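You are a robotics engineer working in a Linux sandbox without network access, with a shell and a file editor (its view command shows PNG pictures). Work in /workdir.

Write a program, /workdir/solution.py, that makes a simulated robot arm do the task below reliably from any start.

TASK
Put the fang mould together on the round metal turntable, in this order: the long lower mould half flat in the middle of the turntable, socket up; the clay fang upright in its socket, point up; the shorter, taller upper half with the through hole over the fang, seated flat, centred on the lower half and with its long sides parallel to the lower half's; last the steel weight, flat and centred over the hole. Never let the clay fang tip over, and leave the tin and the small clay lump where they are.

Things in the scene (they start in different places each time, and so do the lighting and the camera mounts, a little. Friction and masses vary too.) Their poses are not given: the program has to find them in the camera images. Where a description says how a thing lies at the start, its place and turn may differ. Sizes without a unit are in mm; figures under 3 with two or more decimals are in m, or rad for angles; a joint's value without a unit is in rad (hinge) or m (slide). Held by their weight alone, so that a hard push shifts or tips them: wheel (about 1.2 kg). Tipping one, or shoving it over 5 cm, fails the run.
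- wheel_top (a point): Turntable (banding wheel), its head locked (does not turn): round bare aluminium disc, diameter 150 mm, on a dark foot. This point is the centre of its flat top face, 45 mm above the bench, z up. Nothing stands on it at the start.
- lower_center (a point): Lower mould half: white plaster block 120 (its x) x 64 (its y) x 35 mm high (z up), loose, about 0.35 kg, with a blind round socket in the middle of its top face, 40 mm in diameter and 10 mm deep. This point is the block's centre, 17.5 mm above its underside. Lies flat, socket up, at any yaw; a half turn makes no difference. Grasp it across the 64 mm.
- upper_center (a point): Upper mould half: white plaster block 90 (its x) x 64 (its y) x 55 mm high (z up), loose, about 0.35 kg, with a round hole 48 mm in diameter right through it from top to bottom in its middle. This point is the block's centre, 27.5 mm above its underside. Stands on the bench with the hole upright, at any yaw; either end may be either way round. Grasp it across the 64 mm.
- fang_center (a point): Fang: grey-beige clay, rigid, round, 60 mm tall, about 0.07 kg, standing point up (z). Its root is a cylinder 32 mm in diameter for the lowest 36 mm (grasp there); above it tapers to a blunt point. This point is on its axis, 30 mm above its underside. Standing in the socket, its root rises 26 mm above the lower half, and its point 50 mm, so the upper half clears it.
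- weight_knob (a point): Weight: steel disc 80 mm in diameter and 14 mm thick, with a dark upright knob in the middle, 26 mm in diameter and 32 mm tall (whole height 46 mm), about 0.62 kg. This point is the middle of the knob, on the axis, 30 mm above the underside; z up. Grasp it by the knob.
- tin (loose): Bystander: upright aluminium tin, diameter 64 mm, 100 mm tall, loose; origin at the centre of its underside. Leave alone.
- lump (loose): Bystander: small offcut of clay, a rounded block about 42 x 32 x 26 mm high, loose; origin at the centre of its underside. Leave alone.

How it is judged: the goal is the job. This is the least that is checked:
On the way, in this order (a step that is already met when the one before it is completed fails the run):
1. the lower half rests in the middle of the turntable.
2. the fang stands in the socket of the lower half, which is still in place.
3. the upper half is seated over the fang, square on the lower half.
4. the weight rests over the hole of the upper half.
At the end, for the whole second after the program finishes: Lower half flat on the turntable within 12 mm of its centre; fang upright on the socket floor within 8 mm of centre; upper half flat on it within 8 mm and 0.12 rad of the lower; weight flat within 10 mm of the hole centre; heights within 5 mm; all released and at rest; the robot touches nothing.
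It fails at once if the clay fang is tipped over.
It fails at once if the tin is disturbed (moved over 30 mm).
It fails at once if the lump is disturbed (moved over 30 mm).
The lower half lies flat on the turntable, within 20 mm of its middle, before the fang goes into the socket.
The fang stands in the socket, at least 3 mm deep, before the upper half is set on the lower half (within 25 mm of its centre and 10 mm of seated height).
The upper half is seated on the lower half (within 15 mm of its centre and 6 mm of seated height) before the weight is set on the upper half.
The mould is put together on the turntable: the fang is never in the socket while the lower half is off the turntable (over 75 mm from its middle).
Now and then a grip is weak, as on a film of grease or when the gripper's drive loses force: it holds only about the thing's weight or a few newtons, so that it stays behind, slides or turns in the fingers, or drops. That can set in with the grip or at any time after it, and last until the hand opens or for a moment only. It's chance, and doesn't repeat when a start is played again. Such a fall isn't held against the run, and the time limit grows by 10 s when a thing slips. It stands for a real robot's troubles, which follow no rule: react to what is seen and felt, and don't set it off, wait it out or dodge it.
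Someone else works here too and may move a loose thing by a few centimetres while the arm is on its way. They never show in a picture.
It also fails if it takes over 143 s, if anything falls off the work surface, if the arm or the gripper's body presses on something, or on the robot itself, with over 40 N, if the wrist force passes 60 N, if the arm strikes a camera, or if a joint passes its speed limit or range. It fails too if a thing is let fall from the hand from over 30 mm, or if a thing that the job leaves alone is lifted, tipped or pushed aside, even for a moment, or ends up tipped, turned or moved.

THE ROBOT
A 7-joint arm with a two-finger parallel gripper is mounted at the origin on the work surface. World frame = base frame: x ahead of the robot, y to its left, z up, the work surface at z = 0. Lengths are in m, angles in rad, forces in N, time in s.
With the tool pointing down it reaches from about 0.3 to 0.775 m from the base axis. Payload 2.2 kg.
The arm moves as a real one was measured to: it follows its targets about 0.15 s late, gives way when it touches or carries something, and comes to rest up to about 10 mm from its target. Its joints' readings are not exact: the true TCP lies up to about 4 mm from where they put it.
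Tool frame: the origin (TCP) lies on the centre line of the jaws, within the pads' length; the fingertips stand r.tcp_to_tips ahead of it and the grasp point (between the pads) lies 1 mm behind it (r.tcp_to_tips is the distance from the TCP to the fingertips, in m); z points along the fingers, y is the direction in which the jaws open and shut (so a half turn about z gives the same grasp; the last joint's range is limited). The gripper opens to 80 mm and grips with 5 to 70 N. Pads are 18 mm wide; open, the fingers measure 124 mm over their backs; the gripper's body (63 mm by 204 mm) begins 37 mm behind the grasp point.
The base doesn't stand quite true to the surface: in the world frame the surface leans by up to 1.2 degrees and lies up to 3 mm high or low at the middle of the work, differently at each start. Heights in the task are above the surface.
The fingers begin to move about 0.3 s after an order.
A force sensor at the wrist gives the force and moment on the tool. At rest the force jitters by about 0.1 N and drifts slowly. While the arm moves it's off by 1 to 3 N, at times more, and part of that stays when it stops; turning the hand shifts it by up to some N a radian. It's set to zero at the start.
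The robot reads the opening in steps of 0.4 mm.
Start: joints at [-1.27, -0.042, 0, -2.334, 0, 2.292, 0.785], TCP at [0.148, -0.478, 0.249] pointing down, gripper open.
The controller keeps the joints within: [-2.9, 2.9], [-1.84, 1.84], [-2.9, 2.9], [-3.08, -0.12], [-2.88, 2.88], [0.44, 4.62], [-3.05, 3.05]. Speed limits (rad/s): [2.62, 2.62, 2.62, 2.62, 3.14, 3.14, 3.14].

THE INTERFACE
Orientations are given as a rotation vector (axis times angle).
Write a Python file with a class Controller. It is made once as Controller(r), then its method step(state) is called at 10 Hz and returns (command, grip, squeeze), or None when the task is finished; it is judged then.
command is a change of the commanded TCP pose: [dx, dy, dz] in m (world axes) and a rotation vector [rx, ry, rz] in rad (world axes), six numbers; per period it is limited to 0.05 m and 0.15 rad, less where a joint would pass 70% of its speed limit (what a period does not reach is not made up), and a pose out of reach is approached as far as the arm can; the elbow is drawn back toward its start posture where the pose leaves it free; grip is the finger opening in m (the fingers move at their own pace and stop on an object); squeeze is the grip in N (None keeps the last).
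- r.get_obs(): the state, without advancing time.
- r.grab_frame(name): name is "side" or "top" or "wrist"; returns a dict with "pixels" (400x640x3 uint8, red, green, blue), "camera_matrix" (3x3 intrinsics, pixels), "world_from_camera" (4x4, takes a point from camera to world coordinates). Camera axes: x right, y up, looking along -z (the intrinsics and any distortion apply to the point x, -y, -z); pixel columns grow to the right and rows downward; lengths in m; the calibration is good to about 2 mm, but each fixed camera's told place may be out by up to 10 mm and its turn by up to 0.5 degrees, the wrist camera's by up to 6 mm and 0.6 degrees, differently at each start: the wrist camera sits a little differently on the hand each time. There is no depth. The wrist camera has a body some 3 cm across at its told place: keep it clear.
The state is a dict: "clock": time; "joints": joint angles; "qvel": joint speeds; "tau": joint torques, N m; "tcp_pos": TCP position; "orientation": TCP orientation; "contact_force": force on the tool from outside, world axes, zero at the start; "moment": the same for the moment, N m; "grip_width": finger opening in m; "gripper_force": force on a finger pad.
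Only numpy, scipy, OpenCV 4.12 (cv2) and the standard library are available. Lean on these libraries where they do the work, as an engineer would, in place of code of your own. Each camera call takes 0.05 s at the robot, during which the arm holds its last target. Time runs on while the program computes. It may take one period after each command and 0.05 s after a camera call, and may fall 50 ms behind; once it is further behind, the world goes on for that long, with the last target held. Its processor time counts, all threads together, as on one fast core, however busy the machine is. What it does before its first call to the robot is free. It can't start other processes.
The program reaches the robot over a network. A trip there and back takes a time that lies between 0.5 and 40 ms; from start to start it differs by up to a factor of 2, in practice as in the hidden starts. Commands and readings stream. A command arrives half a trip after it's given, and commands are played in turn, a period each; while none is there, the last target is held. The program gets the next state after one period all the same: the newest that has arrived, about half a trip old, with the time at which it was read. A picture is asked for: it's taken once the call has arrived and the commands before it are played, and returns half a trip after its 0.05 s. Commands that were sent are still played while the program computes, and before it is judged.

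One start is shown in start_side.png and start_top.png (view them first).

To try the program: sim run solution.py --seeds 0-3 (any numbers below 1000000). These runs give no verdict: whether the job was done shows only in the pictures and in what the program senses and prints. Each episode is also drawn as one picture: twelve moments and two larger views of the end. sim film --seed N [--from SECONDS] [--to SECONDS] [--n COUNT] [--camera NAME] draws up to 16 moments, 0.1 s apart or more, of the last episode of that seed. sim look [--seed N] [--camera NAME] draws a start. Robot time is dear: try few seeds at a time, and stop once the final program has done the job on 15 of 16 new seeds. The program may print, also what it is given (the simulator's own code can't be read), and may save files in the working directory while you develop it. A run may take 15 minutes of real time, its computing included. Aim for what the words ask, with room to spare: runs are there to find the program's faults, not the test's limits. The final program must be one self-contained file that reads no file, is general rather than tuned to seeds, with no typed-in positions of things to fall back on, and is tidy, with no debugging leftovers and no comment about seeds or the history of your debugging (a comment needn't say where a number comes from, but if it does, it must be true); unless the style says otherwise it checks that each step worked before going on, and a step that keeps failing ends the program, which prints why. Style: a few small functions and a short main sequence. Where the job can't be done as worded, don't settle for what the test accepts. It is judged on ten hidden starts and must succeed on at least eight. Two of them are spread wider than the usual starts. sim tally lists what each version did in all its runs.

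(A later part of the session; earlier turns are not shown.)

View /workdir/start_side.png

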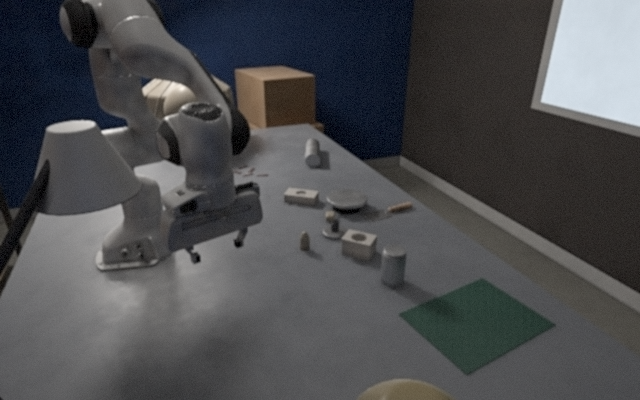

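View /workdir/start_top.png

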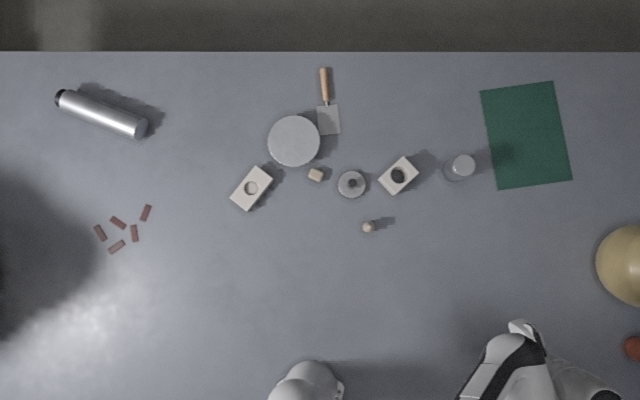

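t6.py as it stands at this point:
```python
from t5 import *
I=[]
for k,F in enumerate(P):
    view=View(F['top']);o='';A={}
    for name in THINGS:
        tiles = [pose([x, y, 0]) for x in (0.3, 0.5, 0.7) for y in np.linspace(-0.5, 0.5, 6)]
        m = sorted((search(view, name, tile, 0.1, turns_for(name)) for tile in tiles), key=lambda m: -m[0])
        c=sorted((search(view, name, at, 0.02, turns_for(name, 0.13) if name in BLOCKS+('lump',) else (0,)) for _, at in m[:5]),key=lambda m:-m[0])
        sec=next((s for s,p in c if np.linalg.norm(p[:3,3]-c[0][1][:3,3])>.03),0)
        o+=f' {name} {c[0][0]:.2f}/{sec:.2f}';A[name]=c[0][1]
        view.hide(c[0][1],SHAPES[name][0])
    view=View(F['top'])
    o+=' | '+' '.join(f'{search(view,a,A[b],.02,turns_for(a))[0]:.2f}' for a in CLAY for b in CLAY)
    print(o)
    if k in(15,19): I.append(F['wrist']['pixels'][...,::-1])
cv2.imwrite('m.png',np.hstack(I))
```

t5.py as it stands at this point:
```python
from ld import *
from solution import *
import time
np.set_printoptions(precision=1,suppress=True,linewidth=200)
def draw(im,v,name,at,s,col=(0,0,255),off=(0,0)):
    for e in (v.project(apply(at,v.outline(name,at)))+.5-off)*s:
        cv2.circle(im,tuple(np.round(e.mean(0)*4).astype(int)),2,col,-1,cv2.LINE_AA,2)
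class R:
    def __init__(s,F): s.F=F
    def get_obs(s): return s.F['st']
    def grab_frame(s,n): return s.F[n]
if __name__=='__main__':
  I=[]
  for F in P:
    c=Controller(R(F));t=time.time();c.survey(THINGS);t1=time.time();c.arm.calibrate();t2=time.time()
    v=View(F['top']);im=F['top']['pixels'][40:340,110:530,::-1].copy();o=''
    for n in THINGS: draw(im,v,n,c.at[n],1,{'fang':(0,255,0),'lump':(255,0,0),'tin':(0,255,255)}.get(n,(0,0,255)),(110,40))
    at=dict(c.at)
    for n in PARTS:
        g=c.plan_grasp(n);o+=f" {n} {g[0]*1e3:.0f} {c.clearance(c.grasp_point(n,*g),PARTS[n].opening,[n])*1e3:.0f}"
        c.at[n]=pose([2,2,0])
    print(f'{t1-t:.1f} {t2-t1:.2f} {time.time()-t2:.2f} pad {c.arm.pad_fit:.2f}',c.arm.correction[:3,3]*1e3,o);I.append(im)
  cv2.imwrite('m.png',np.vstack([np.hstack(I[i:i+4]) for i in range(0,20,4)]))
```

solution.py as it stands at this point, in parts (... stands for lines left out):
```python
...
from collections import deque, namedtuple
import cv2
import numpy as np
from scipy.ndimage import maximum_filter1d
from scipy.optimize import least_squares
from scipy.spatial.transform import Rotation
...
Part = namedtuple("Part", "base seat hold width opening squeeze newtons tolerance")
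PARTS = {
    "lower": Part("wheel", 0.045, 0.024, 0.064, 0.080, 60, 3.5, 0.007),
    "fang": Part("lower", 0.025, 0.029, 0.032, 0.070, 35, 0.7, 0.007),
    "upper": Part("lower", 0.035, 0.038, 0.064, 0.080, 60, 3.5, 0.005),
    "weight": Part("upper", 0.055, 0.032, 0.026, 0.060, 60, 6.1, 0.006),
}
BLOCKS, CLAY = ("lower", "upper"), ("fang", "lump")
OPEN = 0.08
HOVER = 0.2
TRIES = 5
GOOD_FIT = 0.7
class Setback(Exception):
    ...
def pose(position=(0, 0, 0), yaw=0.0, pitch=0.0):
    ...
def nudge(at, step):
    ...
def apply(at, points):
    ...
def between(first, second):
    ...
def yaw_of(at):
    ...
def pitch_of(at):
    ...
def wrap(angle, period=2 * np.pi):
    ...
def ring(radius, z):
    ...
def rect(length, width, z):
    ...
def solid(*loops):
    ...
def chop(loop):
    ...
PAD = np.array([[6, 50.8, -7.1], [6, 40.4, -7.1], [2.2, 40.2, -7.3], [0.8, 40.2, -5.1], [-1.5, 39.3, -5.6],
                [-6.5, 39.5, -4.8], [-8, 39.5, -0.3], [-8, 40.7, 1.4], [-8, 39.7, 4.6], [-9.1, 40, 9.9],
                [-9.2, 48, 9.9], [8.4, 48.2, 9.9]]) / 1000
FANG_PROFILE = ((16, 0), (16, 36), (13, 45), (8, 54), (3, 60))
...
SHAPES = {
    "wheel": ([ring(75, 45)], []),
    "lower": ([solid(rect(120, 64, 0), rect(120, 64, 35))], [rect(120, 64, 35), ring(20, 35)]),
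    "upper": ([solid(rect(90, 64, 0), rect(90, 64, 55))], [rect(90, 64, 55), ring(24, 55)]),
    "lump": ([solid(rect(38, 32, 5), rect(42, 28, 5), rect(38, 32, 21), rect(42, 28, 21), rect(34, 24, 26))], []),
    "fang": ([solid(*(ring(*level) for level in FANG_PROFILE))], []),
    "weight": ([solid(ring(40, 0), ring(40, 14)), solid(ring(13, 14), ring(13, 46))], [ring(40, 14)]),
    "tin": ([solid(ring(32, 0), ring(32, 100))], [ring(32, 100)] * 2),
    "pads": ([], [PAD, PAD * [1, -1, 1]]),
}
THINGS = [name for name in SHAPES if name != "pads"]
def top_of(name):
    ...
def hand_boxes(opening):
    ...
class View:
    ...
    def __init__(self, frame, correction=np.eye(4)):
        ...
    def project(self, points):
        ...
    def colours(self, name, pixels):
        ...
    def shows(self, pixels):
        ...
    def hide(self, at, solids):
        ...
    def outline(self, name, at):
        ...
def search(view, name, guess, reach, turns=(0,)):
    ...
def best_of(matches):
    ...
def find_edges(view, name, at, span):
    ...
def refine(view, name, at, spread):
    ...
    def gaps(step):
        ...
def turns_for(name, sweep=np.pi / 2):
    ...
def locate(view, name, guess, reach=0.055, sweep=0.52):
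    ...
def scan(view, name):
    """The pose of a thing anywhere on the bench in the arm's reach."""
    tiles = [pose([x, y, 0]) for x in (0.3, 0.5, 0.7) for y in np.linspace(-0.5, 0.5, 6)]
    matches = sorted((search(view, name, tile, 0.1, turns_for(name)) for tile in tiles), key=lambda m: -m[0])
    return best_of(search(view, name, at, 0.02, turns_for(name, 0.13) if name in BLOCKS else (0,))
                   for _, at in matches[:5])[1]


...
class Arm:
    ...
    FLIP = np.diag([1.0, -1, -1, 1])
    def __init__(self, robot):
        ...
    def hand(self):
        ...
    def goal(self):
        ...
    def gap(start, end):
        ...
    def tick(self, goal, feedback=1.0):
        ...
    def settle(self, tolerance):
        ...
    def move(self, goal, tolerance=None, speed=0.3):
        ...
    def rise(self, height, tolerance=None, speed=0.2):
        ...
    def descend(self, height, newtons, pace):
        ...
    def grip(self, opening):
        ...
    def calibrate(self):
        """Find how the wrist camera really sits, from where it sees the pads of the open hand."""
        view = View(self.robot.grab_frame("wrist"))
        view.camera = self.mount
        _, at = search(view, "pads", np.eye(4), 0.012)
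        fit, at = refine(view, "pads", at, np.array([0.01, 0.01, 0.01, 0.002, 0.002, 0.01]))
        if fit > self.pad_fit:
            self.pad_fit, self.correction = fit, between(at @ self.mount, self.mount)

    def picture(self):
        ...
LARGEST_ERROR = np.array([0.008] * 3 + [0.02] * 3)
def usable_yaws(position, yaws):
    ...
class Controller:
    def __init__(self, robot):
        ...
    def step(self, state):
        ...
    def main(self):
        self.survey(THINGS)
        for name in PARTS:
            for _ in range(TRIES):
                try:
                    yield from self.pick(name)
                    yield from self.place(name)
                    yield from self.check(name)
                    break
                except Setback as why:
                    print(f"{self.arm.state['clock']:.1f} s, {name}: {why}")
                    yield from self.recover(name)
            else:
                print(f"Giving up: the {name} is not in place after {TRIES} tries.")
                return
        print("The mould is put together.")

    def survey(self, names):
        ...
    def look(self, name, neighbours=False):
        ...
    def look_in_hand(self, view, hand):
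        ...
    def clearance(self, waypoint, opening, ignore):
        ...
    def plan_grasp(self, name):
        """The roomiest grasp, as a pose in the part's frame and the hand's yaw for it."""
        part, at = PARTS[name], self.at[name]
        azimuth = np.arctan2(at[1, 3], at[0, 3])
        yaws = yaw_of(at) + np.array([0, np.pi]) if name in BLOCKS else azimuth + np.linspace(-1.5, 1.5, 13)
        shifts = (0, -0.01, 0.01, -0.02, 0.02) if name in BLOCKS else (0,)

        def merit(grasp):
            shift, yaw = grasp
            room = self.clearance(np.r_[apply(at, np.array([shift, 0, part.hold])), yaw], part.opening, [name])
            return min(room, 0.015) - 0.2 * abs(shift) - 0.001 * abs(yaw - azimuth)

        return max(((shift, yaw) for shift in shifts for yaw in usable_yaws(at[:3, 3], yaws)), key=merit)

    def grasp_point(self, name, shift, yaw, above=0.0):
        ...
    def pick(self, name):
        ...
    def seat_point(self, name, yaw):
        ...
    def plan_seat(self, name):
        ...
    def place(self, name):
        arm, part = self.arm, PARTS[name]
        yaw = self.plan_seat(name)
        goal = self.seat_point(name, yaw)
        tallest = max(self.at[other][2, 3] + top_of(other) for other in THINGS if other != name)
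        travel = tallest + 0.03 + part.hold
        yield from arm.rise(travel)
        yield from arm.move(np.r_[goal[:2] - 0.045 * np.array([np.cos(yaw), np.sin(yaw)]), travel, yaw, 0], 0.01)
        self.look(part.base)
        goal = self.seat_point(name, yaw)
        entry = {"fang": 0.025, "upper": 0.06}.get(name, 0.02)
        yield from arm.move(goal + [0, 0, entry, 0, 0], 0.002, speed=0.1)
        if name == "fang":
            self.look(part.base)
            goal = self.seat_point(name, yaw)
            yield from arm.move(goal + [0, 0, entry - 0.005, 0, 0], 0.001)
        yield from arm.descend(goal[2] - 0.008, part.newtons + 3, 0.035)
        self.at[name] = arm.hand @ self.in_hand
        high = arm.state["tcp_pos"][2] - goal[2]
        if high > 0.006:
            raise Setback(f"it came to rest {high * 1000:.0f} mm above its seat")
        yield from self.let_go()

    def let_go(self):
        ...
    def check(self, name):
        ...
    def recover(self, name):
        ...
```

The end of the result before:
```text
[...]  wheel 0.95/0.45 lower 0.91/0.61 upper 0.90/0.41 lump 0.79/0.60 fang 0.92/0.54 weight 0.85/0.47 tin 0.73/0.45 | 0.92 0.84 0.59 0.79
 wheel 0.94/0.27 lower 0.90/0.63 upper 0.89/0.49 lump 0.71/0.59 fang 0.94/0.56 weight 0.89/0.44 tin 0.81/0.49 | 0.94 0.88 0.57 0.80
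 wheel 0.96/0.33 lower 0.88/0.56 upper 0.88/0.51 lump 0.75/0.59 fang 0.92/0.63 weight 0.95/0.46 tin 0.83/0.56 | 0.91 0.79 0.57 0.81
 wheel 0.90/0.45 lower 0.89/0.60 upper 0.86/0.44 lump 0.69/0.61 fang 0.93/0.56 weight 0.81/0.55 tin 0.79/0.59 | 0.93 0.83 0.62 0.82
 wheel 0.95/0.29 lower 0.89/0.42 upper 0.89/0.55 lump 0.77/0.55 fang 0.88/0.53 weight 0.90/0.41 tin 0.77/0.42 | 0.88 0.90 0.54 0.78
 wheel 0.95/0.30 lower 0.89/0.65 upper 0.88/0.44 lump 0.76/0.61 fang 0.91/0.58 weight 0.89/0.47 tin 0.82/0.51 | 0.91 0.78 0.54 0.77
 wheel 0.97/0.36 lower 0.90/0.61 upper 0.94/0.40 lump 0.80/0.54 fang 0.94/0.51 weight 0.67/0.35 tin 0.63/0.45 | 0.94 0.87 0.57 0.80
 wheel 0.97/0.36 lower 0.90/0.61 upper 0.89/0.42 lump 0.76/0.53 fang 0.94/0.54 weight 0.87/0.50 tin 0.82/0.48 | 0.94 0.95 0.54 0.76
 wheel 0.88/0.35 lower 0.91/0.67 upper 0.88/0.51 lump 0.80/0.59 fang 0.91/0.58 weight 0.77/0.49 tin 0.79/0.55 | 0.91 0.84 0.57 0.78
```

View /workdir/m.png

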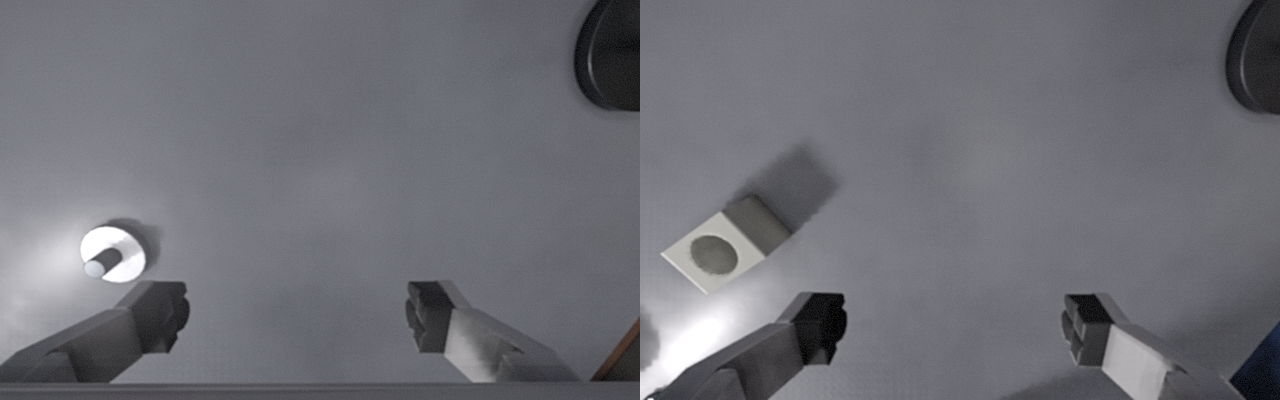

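```bash
cd /workdir; python3 - <<'E'
s=open('solution.py').read()
def rep(a,b):
    global s
    assert a in s,a
    s=s.replace(a,b)
rep('''        _, at = search(view, "pads", np.eye(4), 0.012)
        fit, at = refine(view, "pads", at, np.array([0.01, 0.01, 0.01, 0.002, 0.002, 0.01]))
''','''        starts = [search(view, "pads", pose([0, 0, z]), 0.012)[1] for z in np.linspace(-0.006, 0.006, 5)]
        fit, at = best_of(refine(view, "pads", s, np.array([0.01, 0.01, 0.01, 0.002, 0.002, 0.01])) for s in starts)
''')
rep('''turns_for(name, 0.13) if name in BLOCKS else (0,))
                   for''','''turns_for(name)) for''')
rep('0.02 ** 2','0.013 ** 2')
rep('''        self.survey(THINGS)
''','''        self.survey(THINGS)
        x, y = self.at["wheel"][:2, 3]
        yield from self.arm.move(np.array([x, y, HOVER, np.arctan2(y, x), 0]), 0.01)
        self.arm.calibrate()
        self.look("wheel", neighbours=True)
''')
rep('''        yield from arm.move(np.r_[goal[:2] - 0.045 * np.array([np.cos(yaw), np.sin(yaw)]), travel, yaw, 0], 0.01)
        self.look(part.base)
''','''        if name == "lower":
            yield from arm.move(np.r_[goal[:2], travel, yaw, 0], 0.01)
            self.look_in_hand(*arm.picture())
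        else:
            yield from arm.move(np.r_[goal[:2] - 0.045 * np.array([np.cos(yaw), np.sin(yaw)]), travel, yaw, 0], 0.01)
            self.look(part.base)
''')
rep('''shifts = (0, -0.01, 0.01, -0.02, 0.02) if name in BLOCKS else (0,)''','''shifts = np.linspace(-1, 1, 9) * {"lower": 0.036, "upper": 0.024}.get(name, 0)''')
open('solution.py','w').write(s)
E
sed -i 's/turns_for(name, 0.13) if name in BLOCKS+(.lump.,) else (0,)/turns_for(name)/' t6.py; python3 t6.py; python3 t5.py; cat solution.py devtail.py > dev.py; sim run dev.py --seeds 0-1
```

```text
 wheel 0.97/0.48 lower 0.92/0.65 upper 0.88/0.55 lump 0.83/0.65 fang 0.97/0.64 weight 0.78/0.58 tin 0.81/0.54 | 0.97 0.90 0.66 0.80
 wheel 0.96/0.44 lower 0.90/0.65 upper 0.85/0.67 lump 0.82/0.68 fang 0.97/0.63 weight 0.83/0.33 tin 0.65/0.60 | 0.97 0.84 0.66 0.78
 wheel 0.97/0.49 lower 0.91/0.64 upper 0.94/0.49 lump 0.81/0.62 fang 0.93/0.63 weight 0.72/0.59 tin 0.90/0.52 | 0.93 0.79 0.62 0.81
 wheel 0.96/0.34 lower 0.91/0.65 upper 0.94/0.46 lump 0.81/0.65 fang 0.92/0.74 weight 0.86/0.61 tin 0.78/0.61 | 0.92 0.78 0.66 0.83
 wheel 0.96/0.37 lower 0.90/0.60 upper 0.88/0.51 lump 0.79/0.63 fang 0.96/0.69 weight 0.91/0.61 tin 0.85/0.49 | 0.96 0.70 0.64 0.78
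 wheel 0.97/0.37 lower 0.89/0.56 upper 0.86/0.49 lump 0.80/0.66 fang 0.95/0.61 weight 0.74/0.55 tin 0.86/0.54 | 0.95 0.78 0.65 0.79
 wheel 0.97/0.48 lower 0.90/0.66 upper 0.94/0.49 lump 0.82/0.66 fang 0.95/0.71 weight 0.92/0.45 tin 0.80/0.49 | 0.95 0.76 0.62 0.82
 wheel 0.96/0.35 lower 0.91/0.60 upper 0.86/0.45 lump 0.78/0.65 fang 0.95/0.65 weight 0.94/0.46 tin 0.82/0.52 | 0.95 0.93 0.60 0.78
 wheel 0.98/0.35 lower 0.91/0.70 upper 0.87/0.48 lump 0.80/0.65 fang 0.92/0.72 weight 0.90/0.50 tin 0.76/0.60 | 0.92 0.94 0.66 0.79
 wheel 0.94/0.37 lower 0.93/0.66 upper 0.91/0.49 lump 0.78/0.65 fang 0.96/0.63 weight 0.90/0.58 tin 0.90/0.62 | 0.96 0.80 0.65 0.79
 wheel 0.97/0.35 lower 0.90/0.67 upper 0.90/0.58 lump 0.82/0.63 fang 0.96/0.65 weight 0.92/0.60 tin 0.80/0.58 | 0.96 0.81 0.64 0.79
 wheel 0.96/0.48 lower 0.94/0.64 upper 0.90/0.47 lump 0.81/0.64 fang 0.95/0.61 weight 0.89/0.51 tin 0.79/0.55 | 0.95 0.83 0.64 0.80
 wheel 0.96/0.30 lower 0.91/0.66 upper 0.91/0.54 lump 0.83/0.64 fang 0.96/0.70 weight 0.91/0.50 tin 0.85/0.56 | 0.96 0.90 0.62 0.82
 wheel 0.97/0.36 lower 0.91/0.60 upper 0.91/0.56 lump 0.79/0.66 fang 0.95/0.73 weight 0.96/0.48 tin 0.88/0.58 | 0.95 0.79 0.63 0.81
 wheel 0.93/0.49 lower 0.88/0.64 upper 0.89/0.52 lump 0.81/0.67 fang 0.96/0.61 weight 0.86/0.57 tin 0.84/0.62 | 0.96 0.84 0.65 0.83
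 wheel 0.96/0.32 lower 0.90/0.44 upper 0.92/0.59 lump 0.82/0.62 fang 0.93/0.62 weight 0.93/0.49 tin 0.84/0.59 | 0.93 0.91 0.61 0.80
 wheel 0.97/0.40 lower 0.91/0.67 upper 0.90/0.56 lump 0.80/0.67 fang 0.95/0.63 weight 0.92/0.52 tin 0.87/0.58 | 0.95 0.77 0.60 0.79
 wheel 0.98/0.40 lower 0.92/0.62 upper 0.94/0.47 lump 0.81/0.62 fang 0.97/0.58 weight 0.76/0.41 tin 0.69/0.59 | 0.97 0.87 0.62 0.83
 wheel 0.98/0.39 lower 0.91/0.65 upper 0.91/0.47 lump 0.78/0.60 fang 0.97/0.70 weight 0.90/0.57 tin 0.86/0.57 | 0.97 0.95 0.59 0.77
 wheel 0.91/0.39 lower 0.91/0.71 upper 0.90/0.54 lump 0.81/0.66 fang 0.95/0.63 weight 0.83/0.54 tin 0.85/0.59 | 0.95 0.86 0.63 0.81
3.8 0.11 0.13 pad 0.98 [-3.5  3.7 -0.9]  lower 0 65 fang -0 46 upper 0 253 weight -0 46
3.6 0.09 0.13 pad 1.00 [ 4.4  2.8 -0.5]  lower 0 37 fang -0 170 upper 0 72 weight -0 37
3.6 0.10 0.13 pad 0.95 [ 0.4 -2.3  3.9]  lower 0 7 fang -0 16 upper 0 95 weight -0 49
3.4 0.08 0.14 pad 0.94 [-0.9  4.2  1.7]  lower 0 43 fang -0 124 upper 0 54 weight -0 146
3.6 0.08 0.12 pad 0.96 [-2.3  0.5 -2.8]  lower 0 70 fang -0 23 upper 0 72 weight -0 24
3.6 0.08 0.12 pad 1.00 [-1.8 -4.4  1. ]  lower 0 201 fang -0 23 upper 0 95 weight -0 74
3.6 0.08 0.14 pad 0.96 [-1.6  1.5 -4.4]  lower 0 7 fang -0 19 upper 0 24 weight -0 53
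3.5 0.09 0.12 pad 0.88 [ 1.9  1.9 -1.2]  lower 0 15 fang -0 80 upper 24 6 weight -0 63
3.6 0.09 0.13 pad 0.93 [ 2.1  0.6 -1.3]  lower 0 70 fang -0 58 upper 0 52 weight -0 144
3.5 0.08 0.13 pad 1.00 [-2.3  0.8 -1.8]  lower 0 -3 fang -0 90 upper 0 91 weight -0 69
3.6 0.08 0.12 pad 0.96 [-1.7  4.2  3. ]  lower 0 26 fang -0 21 upper 0 107 weight -0 199
3.6 0.09 0.13 pad 0.91 [4.5 2.5 3.3]  lower 0 54 fang -0 14 upper 0 32 weight -0 59
3.6 0.09 0.13 pad 1.00 [ 0.4 -0.7 -4.3]  lower 0 15 fang -0 91 upper 0 83 weight -0 28
3.5 0.08 0.13 pad 1.00 [-3.   1.3 -2.7]  lower 0 40 fang -0 32 upper 0 79 weight -0 38
3.5 0.09 0.15 pad 1.00 [-1.2  2.9 -0.6]  lower 27 20 fang -0 46 upper 0 90 weight -0 21
3.5 0.08 0.12 pad 0.98 [ 5.4  0.  -4.1]  lower 0 27 fang -0 49 upper 0 46 weight -0 133
3.3 0.07 0.12 pad 0.96 [ 0.9  4.  -2.4]  lower 0 48 fang -0 99 upper 0 91 weight -0 20
3.3 0.08 0.12 pad 0.90 [ 0.7 -2.  -4.8]  lower 0 17 fang -0 55 upper 0 31 weight -0 129
3.4 0.09 0.12 pad 0.83 [2.4 1.9 0.4]  lower 0 18 fang -0 22 upper 0 25 weight -0 86
3.4 0.08 0.13 pad 0.93 [-1.   4.5 -3.3]  lower 0 119 fang -0 82 upper 0 125 weight -0 25
seed 0: ran (94.55 s, 3.92 s of it while the program computed)
  peaks (forces smoothed over 0.04 s; joint_speed as a share of its limit): {'wrist_N': 7.6, 'joint_speed': 0.37}
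  printed:
    lower: 3.0 mm off centre, +2.7 mm in height, 0.000 rad askew
    fang: 1.4 mm off centre, -4.1 mm in height, 0.000 rad askew
    upper: 0.5 mm off centre, -0.4 mm in height, 0.004 rad askew
    weight: 2.8 mm off centre, -4.5 mm in height, 0.000 rad askew
    The mould is put together.
    data/r1799219736716260243.pk
seed 1: ran (132.73 s, 4.11 s of it while the program computed)
  peaks (forces smoothed over 0.04 s; joint_speed as a share of its limit): {'wrist_N': 8.54, 'joint_speed': 0.38}
  printed:
    lower: 4.3 mm off centre, +2.9 mm in height, 0.000 rad askew
    fang: 1.4 mm off centre, -8.2 mm in height, 0.000 rad askew
    54.4 s, fang: it is not seated well
    fang: 2.8 mm off centre, -3.3 mm in height, 0.000 rad askew
    upper: 1.7 mm off centre, +0.6 mm in height, 0.002 rad askew
    weight: 1.7 mm off centre, -5.6 mm in height, 0.000 rad askew
    The mould is put together.
    data/r1799219736701107712.pk
seed 0 drawn, picture: /workdir/pics/film_25_0.png
seed 1 drawn, picture: /workdir/pics/film_25_1.png
2 run
```

View /workdir/pics/film_25_0.png

```bash
cd /workdir; cat > an.py <<'E'
import sys,pickle,glob
from solution import *
np.set_printoptions(precision=1,suppress=True,linewidth=200)
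def load(k):
    return pickle.load(open(glob.glob(f'data/r*{k}.pk')[0],'rb'))
def draw(im,v,name,at,s,col=(0,0,255)):
    for e in (v.project(apply(at,v.outline(name,at)))+.5)*s:
        cv2.circle(im,tuple(np.round(e.mean(0)*4).astype(int)),2,col,-1,cv2.LINE_AA,2)
if __name__=='__main__':
  D=load(sys.argv[2]);t0,t1=(float(a) for a in sys.argv[3:5]) if len(sys.argv)>3 else (0,999)
  if sys.argv[1]=='log':
    for st,g,w,l,ih in D['log']:
        if t0<=st['clock']<=t1: print(f"{st['clock']:.1f} {w:22s} z{st['tcp_pos'][2]*1e3:.1f}",(st['tcp_pos']-g[:3])*1e3,st['contact_force'],f"w{st['grip_width']*1e3:.1f} g{st['gripper_force']:.0f}",l or '')
  if sys.argv[1]=='ph':
    last=None
    for st,g,w,l,ih in D['log']:
        if w!=last and t0<=st['clock']<=t1: print(f"{st['clock']:.1f} {w:25s} z{st['tcp_pos'][2]*1e3:.1f}",(st['tcp_pos']-g[:3])*1e3,st['contact_force'],f"w{st['grip_width']*1e3:.1f} g{st['gripper_force']:.0f}",l or '')
        last=w
  if sys.argv[1]=='fit':
    I={}
    for i,n,q,a,cam,cl,at0,sp in D['fits']:
        t,cn,f,w=D['frames'][i]
        if n=='pads' or not t0<=t<=t1: continue
        print(f'{t:.1f} {n:7s} q{q:.2f}',a[:3,3]*1e3,f'yaw {np.degrees(yaw_of(a)):.1f} pitch {np.degrees(pitch_of(a)):.1f}', 'held' if sp[4]>.05 else '',(a-at0)[:3,3]*1e3)
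        if i not in I:
            I[i]=f['pixels'][...,::-1].copy();m=np.unpackbits(cl).reshape(400,640)
            cv2.drawContours(I[i],cv2.findContours(m,cv2.RETR_LIST,1)[0],-1,(255,128,0));cv2.putText(I[i],f'{t:.1f}',(70,20),0,.6,(0,255,255))
        v=View(f);v.camera=cam;draw(I[i],v,n,a,1,(0,0,255) if q>GOOD_FIT else (0,255,255))
    I=[i[:,70:570] for i in I.values()][:20];I+=[I[0]*0]*(-len(I)%4)
    cv2.imwrite('m.png',np.vstack([np.hstack(I[i:i+4]) for i in range(0,len(I),4)]))
E
python3 an.py ph 0243; python3 an.py fit 0243 10 99
```

View /workdir/m.png

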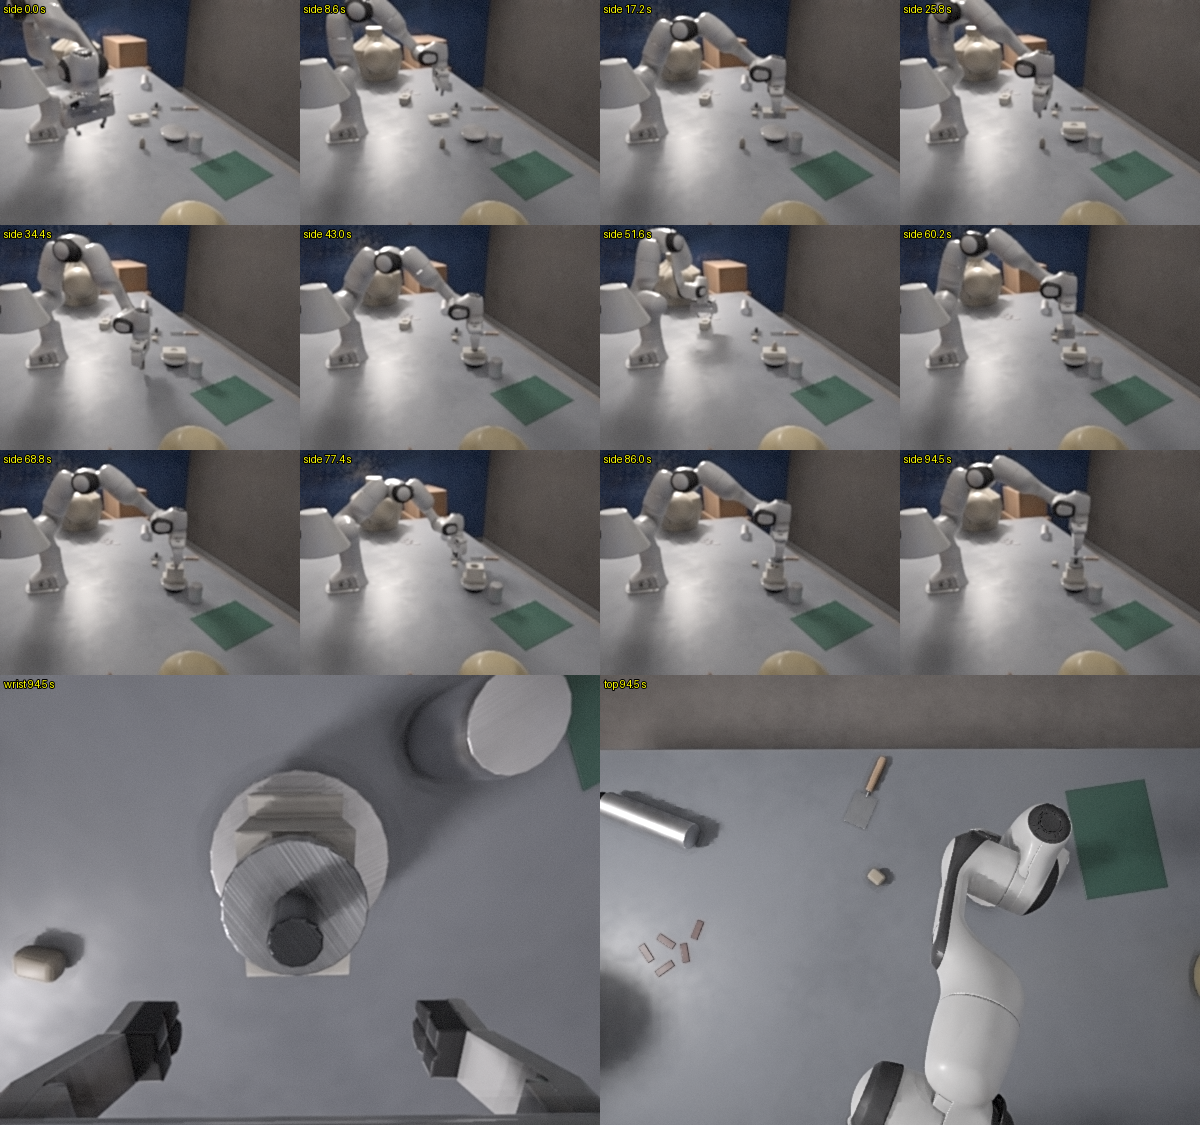

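```text
0.1 move                      z248.3 [-2.   0.1  0.2] [0.1 0.1 0.1] w80.5 g0 
6.0 move.settle               z201.5 [-6.9  0.8  1.5] [-0.2  0.1  0.6] w80.1 g0 
6.5 pick.move                 z200.6 [-0.8 -4.7  0.6] [-2.  -0.2 -0. ] w80.1 g0 
8.1 pick.move.settle          z195.6 [11.4 -8.2 -4.4] [-3.6  0.7  0.1] w80.1 g0 
8.4 pick.move                 z197.6 [ 2.2 -2.3 -0.2] [-2.8 -1.7 -0. ] w80.1 g0 
9.8 pick.move.settle          z76.2 [-6.6  0.   8.8] [-2.1 -1.2 -0.3] w80.1 g0 
10.3 pick.move                 z70.8 [-1.2  0.4  4.6] [-3.  -0.7 -0.1] w80.1 g0 
10.7 pick.descend              z63.8 [-1.1  0.1  8.9] [-2.2 -1.4  0.1] w80.1 g0 
11.9 pick.move                 z32.3 [-0.  -0.2  4.1] [-1.6 -1.5  0.1] w80.1 g0 
12.3 pick.move.settle          z27.9 [ 1.  -0.2 -1.5] [-2.2 -0.7  0.4] w80.1 g0 
12.6 pick.grip                 z28.1 [ 1.3 -0.2 -1.4] [-2.6 -0.8  0.4] w80.1 g0 
13.3 pick.rise.move            z28.0 [ 1.3 -0.1 -2.4] [-3.5 -1.1  1.9] w63.5 g60 lower
14.0 pick.rise.move.settle     z40.3 [ 7.8 -0.8 -9.1] [-2.5 -0.7 -3.4] w63.5 g60 lower
14.5 place.rise.move           z49.2 [-1.6  0.1 -3.5] [-2.  -0.9 -3.7] w63.5 g60 lower
15.5 place.move                z151.1 [ 2.4  1.  -6.7] [-2.  -1.5 -2. ] w63.5 g60 lower
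16.9 place.move.settle         z163.0 [-12.8   9.9   5.3] [-0.2 -1.2 -3.8] w63.5 g60 lower
17.7 place.move                z158.0 [-1.2 -1.2  2. ] [-2.3 -0.5 -4. ] w63.5 g60 lower
18.8 place.move.settle         z90.5 [0.4 0.7 1.9] [-1.7 -0.4 -3.7] w63.5 g60 lower
19.9 place.descend             z87.8 [ 1.5 -0.5  2.7] [-2.3 -0.6 -4. ] w63.5 g60 lower
21.6 place.let_go.grip         z71.3 [-0.1  0.1 11.6] [-3.6  1.1  3.8] w63.5 g60 
22.3 place.let_go.rise.move    z65.5 [ 1.1 -0.8  4.8] [-2.1 -0.4  0.1] w80.1 g0 
23.3 check.rise.move           z99.4 [ 5.9 -2.5 -3.3] [-2.  -0.3  0.5] w80.1 g0 
24.2 check.rise.move.settle    z196.0 [-0.9  1.2 -4. ] [-1.9 -0.2  1. ] w80.1 g0 
24.5 pick.move                 z202.6 [1.8 3.2 2.6] [-2.3 -0.4  0. ] w80.1 g0 
25.6 pick.move.settle          z198.4 [14.  -4.1 -1.6] [-2.1 -1.2 -0.5] w80.1 g0 
25.9 pick.move                 z200.5 [-1.4  1.   2.6] [-1.7  0.1  0.5] w80.1 g0 
27.3 pick.move.settle          z86.4 [-5.5  2.3  8.5] [-1.3  0.8 -0.4] w69.9 g0 
27.9 pick.move                 z80.7 [-2.1  0.6  4. ] [-1.8 -0.6  0.1] w69.9 g0 
28.4 pick.descend              z74.3 [-0.8  1.2  8.9] [-1.8 -0.5  0.7] w69.9 g0 
29.9 pick.move                 z29.2 [0.1 0.1 4. ] [-1.1  0.2 -0.5] w69.9 g0 
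30.3 pick.move.settle          z25.2 [ 1.1 -0.6 -2.3] [-1.3 -0.   0.3] w69.9 g0 
32.0 pick.grip                 z26.8 [ 1.6 -1.  -0.7] [-1.8  0.2  0.3] w69.9 g0 
32.9 pick.rise.move            z27.2 [ 0.7 -0.4 -1.4] [-1.4 -0.1  0. ] w31.0 g35 fang
33.6 pick.rise.move.settle     z45.6 [ 1.9 -1.  -2. ] [-0.7  0.2 -0.1] w31.0 g35 fang
34.0 place.rise.move           z49.6 [-1.7  1.8 -1.4] [-1.3 -0.3 -0.5] w31.0 g35 fang
35.0 place.move                z156.1 [-0.6 -1.6 -6.6] [-2.2 -1.1  0.2] w31.0 g35 fang
35.9 place.move.settle         z169.0 [-20.3   2.1   6.3] [-1.4  0.4 -0.9] w31.0 g35 fang
36.7 place.move                z163.3 [-1.9  2.1  1.6] [-1.6 -0.2 -0.5] w31.0 g35 fang
37.8 place.move.settle         z123.0 [-0.9  0.  -0.3] [-1.5 -0.9 -0.7] w31.0 g35 fang
39.1 place.move                z124.0 [-0.9 -0.1  1.1] [-2.1  0.2 -0.5] w31.0 g35 fang
39.8 place.move.settle         z117.9 [ 1.7 -0.6 -1.3] [-2.7 -0.9 -0.6] w31.0 g35 fang
41.6 place.descend             z119.7 [-0.7  0.2  3.9] [-1.7 -0.4 -0.8] w31.0 g35 fang
42.7 place.let_go.grip         z98.5 [-0.2  0.2  3.8] [-2.6  0.1  4. ] w31.0 g35 
43.7 place.let_go.rise.move    z95.8 [ 0.6 -0.3  0.1] [-2.1 -0.4  0. ] w79.8 g0 
44.7 check.rise.move           z134.3 [ 4.5 -2.  -3.7] [-1.2 -0.7 -0.2] w80.1 g0 
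45.4 check.rise.move.settle    z194.2 [-1.3  0.1 -5.8] [-1.5 -0.4  0.2] w80.1 g0 
45.7 pick.move                 z202.4 [-4.3 -0.7  2.4] [-1.7  0.2 -0.1] w80.1 g0 
48.8 pick.move.settle          z197.1 [ 2.9  0.4 -2.9] [-3.7 -2.8 -0.6] w80.1 g0 
49.3 pick.move                 z198.6 [ 1.7 -0.   0.8] [-2.2 -3.1  0.5] w80.1 g0 
50.6 pick.move.settle          z100.8 [-5.6 -3.2 10.5] [-2.3 -3.7 -0.2] w80.1 g0 
51.6 pick.move                 z90.2 [-0.1 -0.4  1. ] [-2.  -3.   0.1] w80.1 g0 
52.0 pick.descend              z86.9 [-0.6 -0.7  9. ] [-2.8 -3.3  0.1] w80.1 g0 
53.4 pick.move                 z50.2 [-0.1  0.   3.7] [-2.4 -2.7  0.1] w80.1 g0 
53.8 pick.move.settle          z45.9 [ 0.6  0.8 -1.5] [-2.7 -3.4  0.2] w80.1 g0 
54.0 pick.grip                 z46.0 [ 0.8  1.1 -1.4] [-2.5 -3.4  0.2] w80.1 g0 
54.8 pick.rise.move            z45.9 [ 0.8  1.  -2.5] [-2.9 -3.7  2.1] w63.5 g60 upper
55.5 pick.rise.move.settle     z58.9 [ 5.8  5.3 -8.5] [-2.2 -3.2 -2.5] w63.5 g60 upper
56.0 place.rise.move           z67.0 [-1.1 -1.1 -3.6] [-2.5 -3.4 -3.6] w63.5 g60 upper
57.0 place.move                z190.5 [-0.   0.5 -6.6] [-3.3 -2.7 -1.9] w63.5 g60 upper
59.9 place.move.settle         z201.4 [-7.8  2.4  4.2] [-2.3 -1.5 -3.6] w63.5 g60 upper
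60.7 place.move                z197.1 [-1.5  0.5  0.5] [-2.  -0.2 -3.5] w63.5 g60 upper
61.6 place.move.settle         z179.9 [-3.9  1.9 -0.6] [-1.5 -0.4 -3.9] w63.5 g60 upper
62.9 place.descend             z181.0 [-1.2  0.8  4. ] [-1.9 -0.  -3.1] w63.5 g60 upper
66.8 place.let_go.grip         z120.2 [ 0.6 -0.4 16.3] [-2.  -0.2  4.2] w63.5 g60 
67.5 place.let_go.rise.move    z112.9 [ 1.3 -0.7  8.1] [-2.   0.1  0.2] w80.1 g0 
68.5 check.rise.move           z144.3 [ 5.2 -2.2 -3.4] [-1.5 -0.1  1.5] w80.1 g0 
69.1 check.rise.move.settle    z192.8 [ 1.3 -0.1 -7.2] [-3.   0.6  1.7] w80.1 g0 
69.7 pick.move                 z199.9 [-4.8 -1.5 -0.1] [-2.  -0.4  0.3] w80.1 g0 
71.5 pick.move.settle          z200.6 [-3.4 -6.7  0.6] [-1.9  0.   1. ] w80.1 g0 
72.3 pick.move                 z199.8 [0.  0.7 2. ] [-2.6 -1.   0.3] w80.1 g0 
73.8 pick.move.settle          z76.4 [-1.7 -2.5  5.6] [-2.4 -0.9  0.1] w60.1 g0 
74.3 pick.move                 z71.5 [ 1.5 -0.4  1.9] [-2.9 -1.8  0.2] w60.1 g0 
74.7 pick.descend              z66.7 [-0.9 -0.5  8.5] [-2.4 -1.   0.3] w60.1 g0 
76.3 pick.move                 z36.9 [-0.2  0.   6. ] [-2.7 -1.1  0.4] w60.1 g0 
76.7 pick.move.settle          z33.6 [ 1.4  0.3 -1.7] [-3.1 -1.7 -0.1] w60.1 g0 
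78.7 pick.grip                 z34.1 [ 1.4  0.3 -1.2] [-2.7 -1.   0.2] w60.1 g0 
79.6 pick.rise.move            z34.9 [ 0.6  0.  -1.4] [-2.5 -1.4  0.2] w24.9 g60 weight
80.3 pick.rise.move.settle     z49.1 [ 2.2  0.3 -6.2] [-2.7 -1.3 -5.4] w24.9 g60 weight
80.8 place.rise.move           z55.2 [-4.4 -0.8 -3. ] [-2.8 -1.2 -6.1] w24.9 g60 weight
82.0 place.move                z194.2 [-0.3  2.6 -6.1] [-3.2 -1.2 -5.6] w24.9 g60 weight
83.7 place.move.settle         z199.4 [ 0.4  3.  -0.9] [-3.  -2.  -5.4] w24.9 g60 weight
84.5 place.move                z199.9 [-2.3 -1.2  0. ] [-2.3 -0.6 -5.3] w24.9 g60 weight
85.4 place.move.settle         z189.2 [-4.9  2.2  0.8] [-2.4 -0.4 -6. ] w24.9 g60 weight
86.8 place.descend             z189.1 [-0.8  0.8  4.2] [-2.2  0.3 -6. ] w24.9 g60 weight
89.8 place.let_go.grip         z165.9 [ 0.9 -0.5 19.3] [-4.5  1.1  4.2] w24.9 g60 
90.9 place.let_go.rise.move    z160.1 [ 1.9 -2.  12.5] [-2.2 -0.8  0.9] w80.1 g0 
91.9 check.rise.move           z186.0 [ 4.4 -2.  -3.2] [-0.9 -1.   0.8] w80.1 g0 
92.5 check.rise.move.settle    z220.9 [ 1.  -0.1 -5.6] [-1.6 -1.  -1.5] w80.1 g0 
93.2                           z226.8 [-3.9  1.7  0.2] [-1.6 -0.3  0.2] w80.1 g0 
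10.3 lower   q0.93 [490.5 -18.7   5.5] yaw -3.4 pitch 0.4  [-1.  -0.1 -1.9]
14.5 lower   q0.91 [487.8 -18.7  26.4] yaw -3.2 pitch 0.3 held [ 0.2 -0.1 -0.2]
17.7 lower   q0.89 [ 607.8 -273.   135.3] yaw -23.8 pitch 0.9 held [-0.2  0.1  0.1]
24.5 lower   q0.91 [ 609.5 -270.7   48.7] yaw -24.0 pitch 0.0  [ 0.3 -0.1  0. ]
25.9 fang    q1.00 [ 410.9 -299.9   -7.1] yaw -0.0 pitch -0.0  [-1.8  0.2 -7.1]
25.9 wheel   q0.91 [ 609.2 -274.8    3.8] yaw -0.0 pitch 0.1  [-0.1 -1.8  3. ]
27.9 fang    q0.98 [ 411.4 -301.6   -1.4] yaw -0.0 pitch -1.0  [ 2.9 -2.9  5.7]
34.0 fang    q0.89 [ 409.5 -299.6   24. ] yaw -36.2 pitch 2.5 held [ 0.7 -0.1  3. ]
36.7 fang    q0.85 [ 567.5 -250.7  138. ] yaw -23.8 pitch -3.0 held [ 0.9 -0.5  0.4]
36.7 lower   q0.98 [ 608.9 -271.3   48. ] yaw -24.0 pitch -0.1  [-0.6  0.6 -0.7]
39.1 fang    q0.89 [ 607.  -271.1   98. ] yaw -24.0 pitch 6.7 held [-0.4  0.2 -0.8]
39.1 lower   q0.93 [ 609.3 -271.5   48.3] yaw -23.9 pitch 0.2  [ 0.4 -0.2  0.3]
45.7 fang    q0.89 [ 609.1 -270.2   69.2] yaw -24.0 pitch 0.0  [ 0.2 -0.2 -3.4]
49.3 upper   q0.99 [355.9 344.9  10.3] yaw 57.6 pitch -0.4  [ 2.3  3.6 10.3]
51.6 upper   q0.92 [355.9 344.5   9.4] yaw 57.7 pitch -0.0  [-1.2 -0.4 -0.9]
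56.0 upper   q0.81 [354.1 342.2  30.4] yaw 57.8 pitch 0.3 held [-0.7  0.3 -0.1]
60.7 upper   q0.81 [ 568.2 -252.9  160.2] yaw -23.9 pitch 0.3 held [-0.3 -0.  -0.2]
60.7 lower   q0.97 [ 609.1 -270.8   48.7] yaw -24.0 pitch -0.0  [-0.2  0.7  0.4]
69.7 upper   q0.95 [ 609.6 -270.9   83.3] yaw -23.7 pitch 0.3  [-0.2  0.3 -0.1]
72.3 weight  q0.87 [666.6 118.7  -0.2] yaw -0.0 pitch -0.8  [-0.1 -0.5 -0.2]
72.3 lump    q0.87 [607.5  14.9 -11. ] yaw 49.5 pitch -0.0  [-1.9 -2.9 -5.4]
74.3 weight  q0.86 [666.7 117.8   3.3] yaw -0.0 pitch -0.1  [2.5 1.5 3.6]
80.8 weight  q0.81 [662.  116.2  22.1] yaw 10.1 pitch -2.7 held [ 0.3  0.3 -1.5]
84.5 weight  q0.88 [ 569.3 -255.4  169.8] yaw -23.4 pitch -1.8 held [ 0.4 -0.1  2.9]
84.5 upper   q0.86 [ 609.4 -271.5   83.3] yaw -24.0 pitch 0.0  [ 0.9 -0.6 -0.1]
93.2 weight  q0.81 [ 612.  -270.4  133.8] yaw -23.7 pitch -0.1  [-0.7  0.5 -2. ]
```

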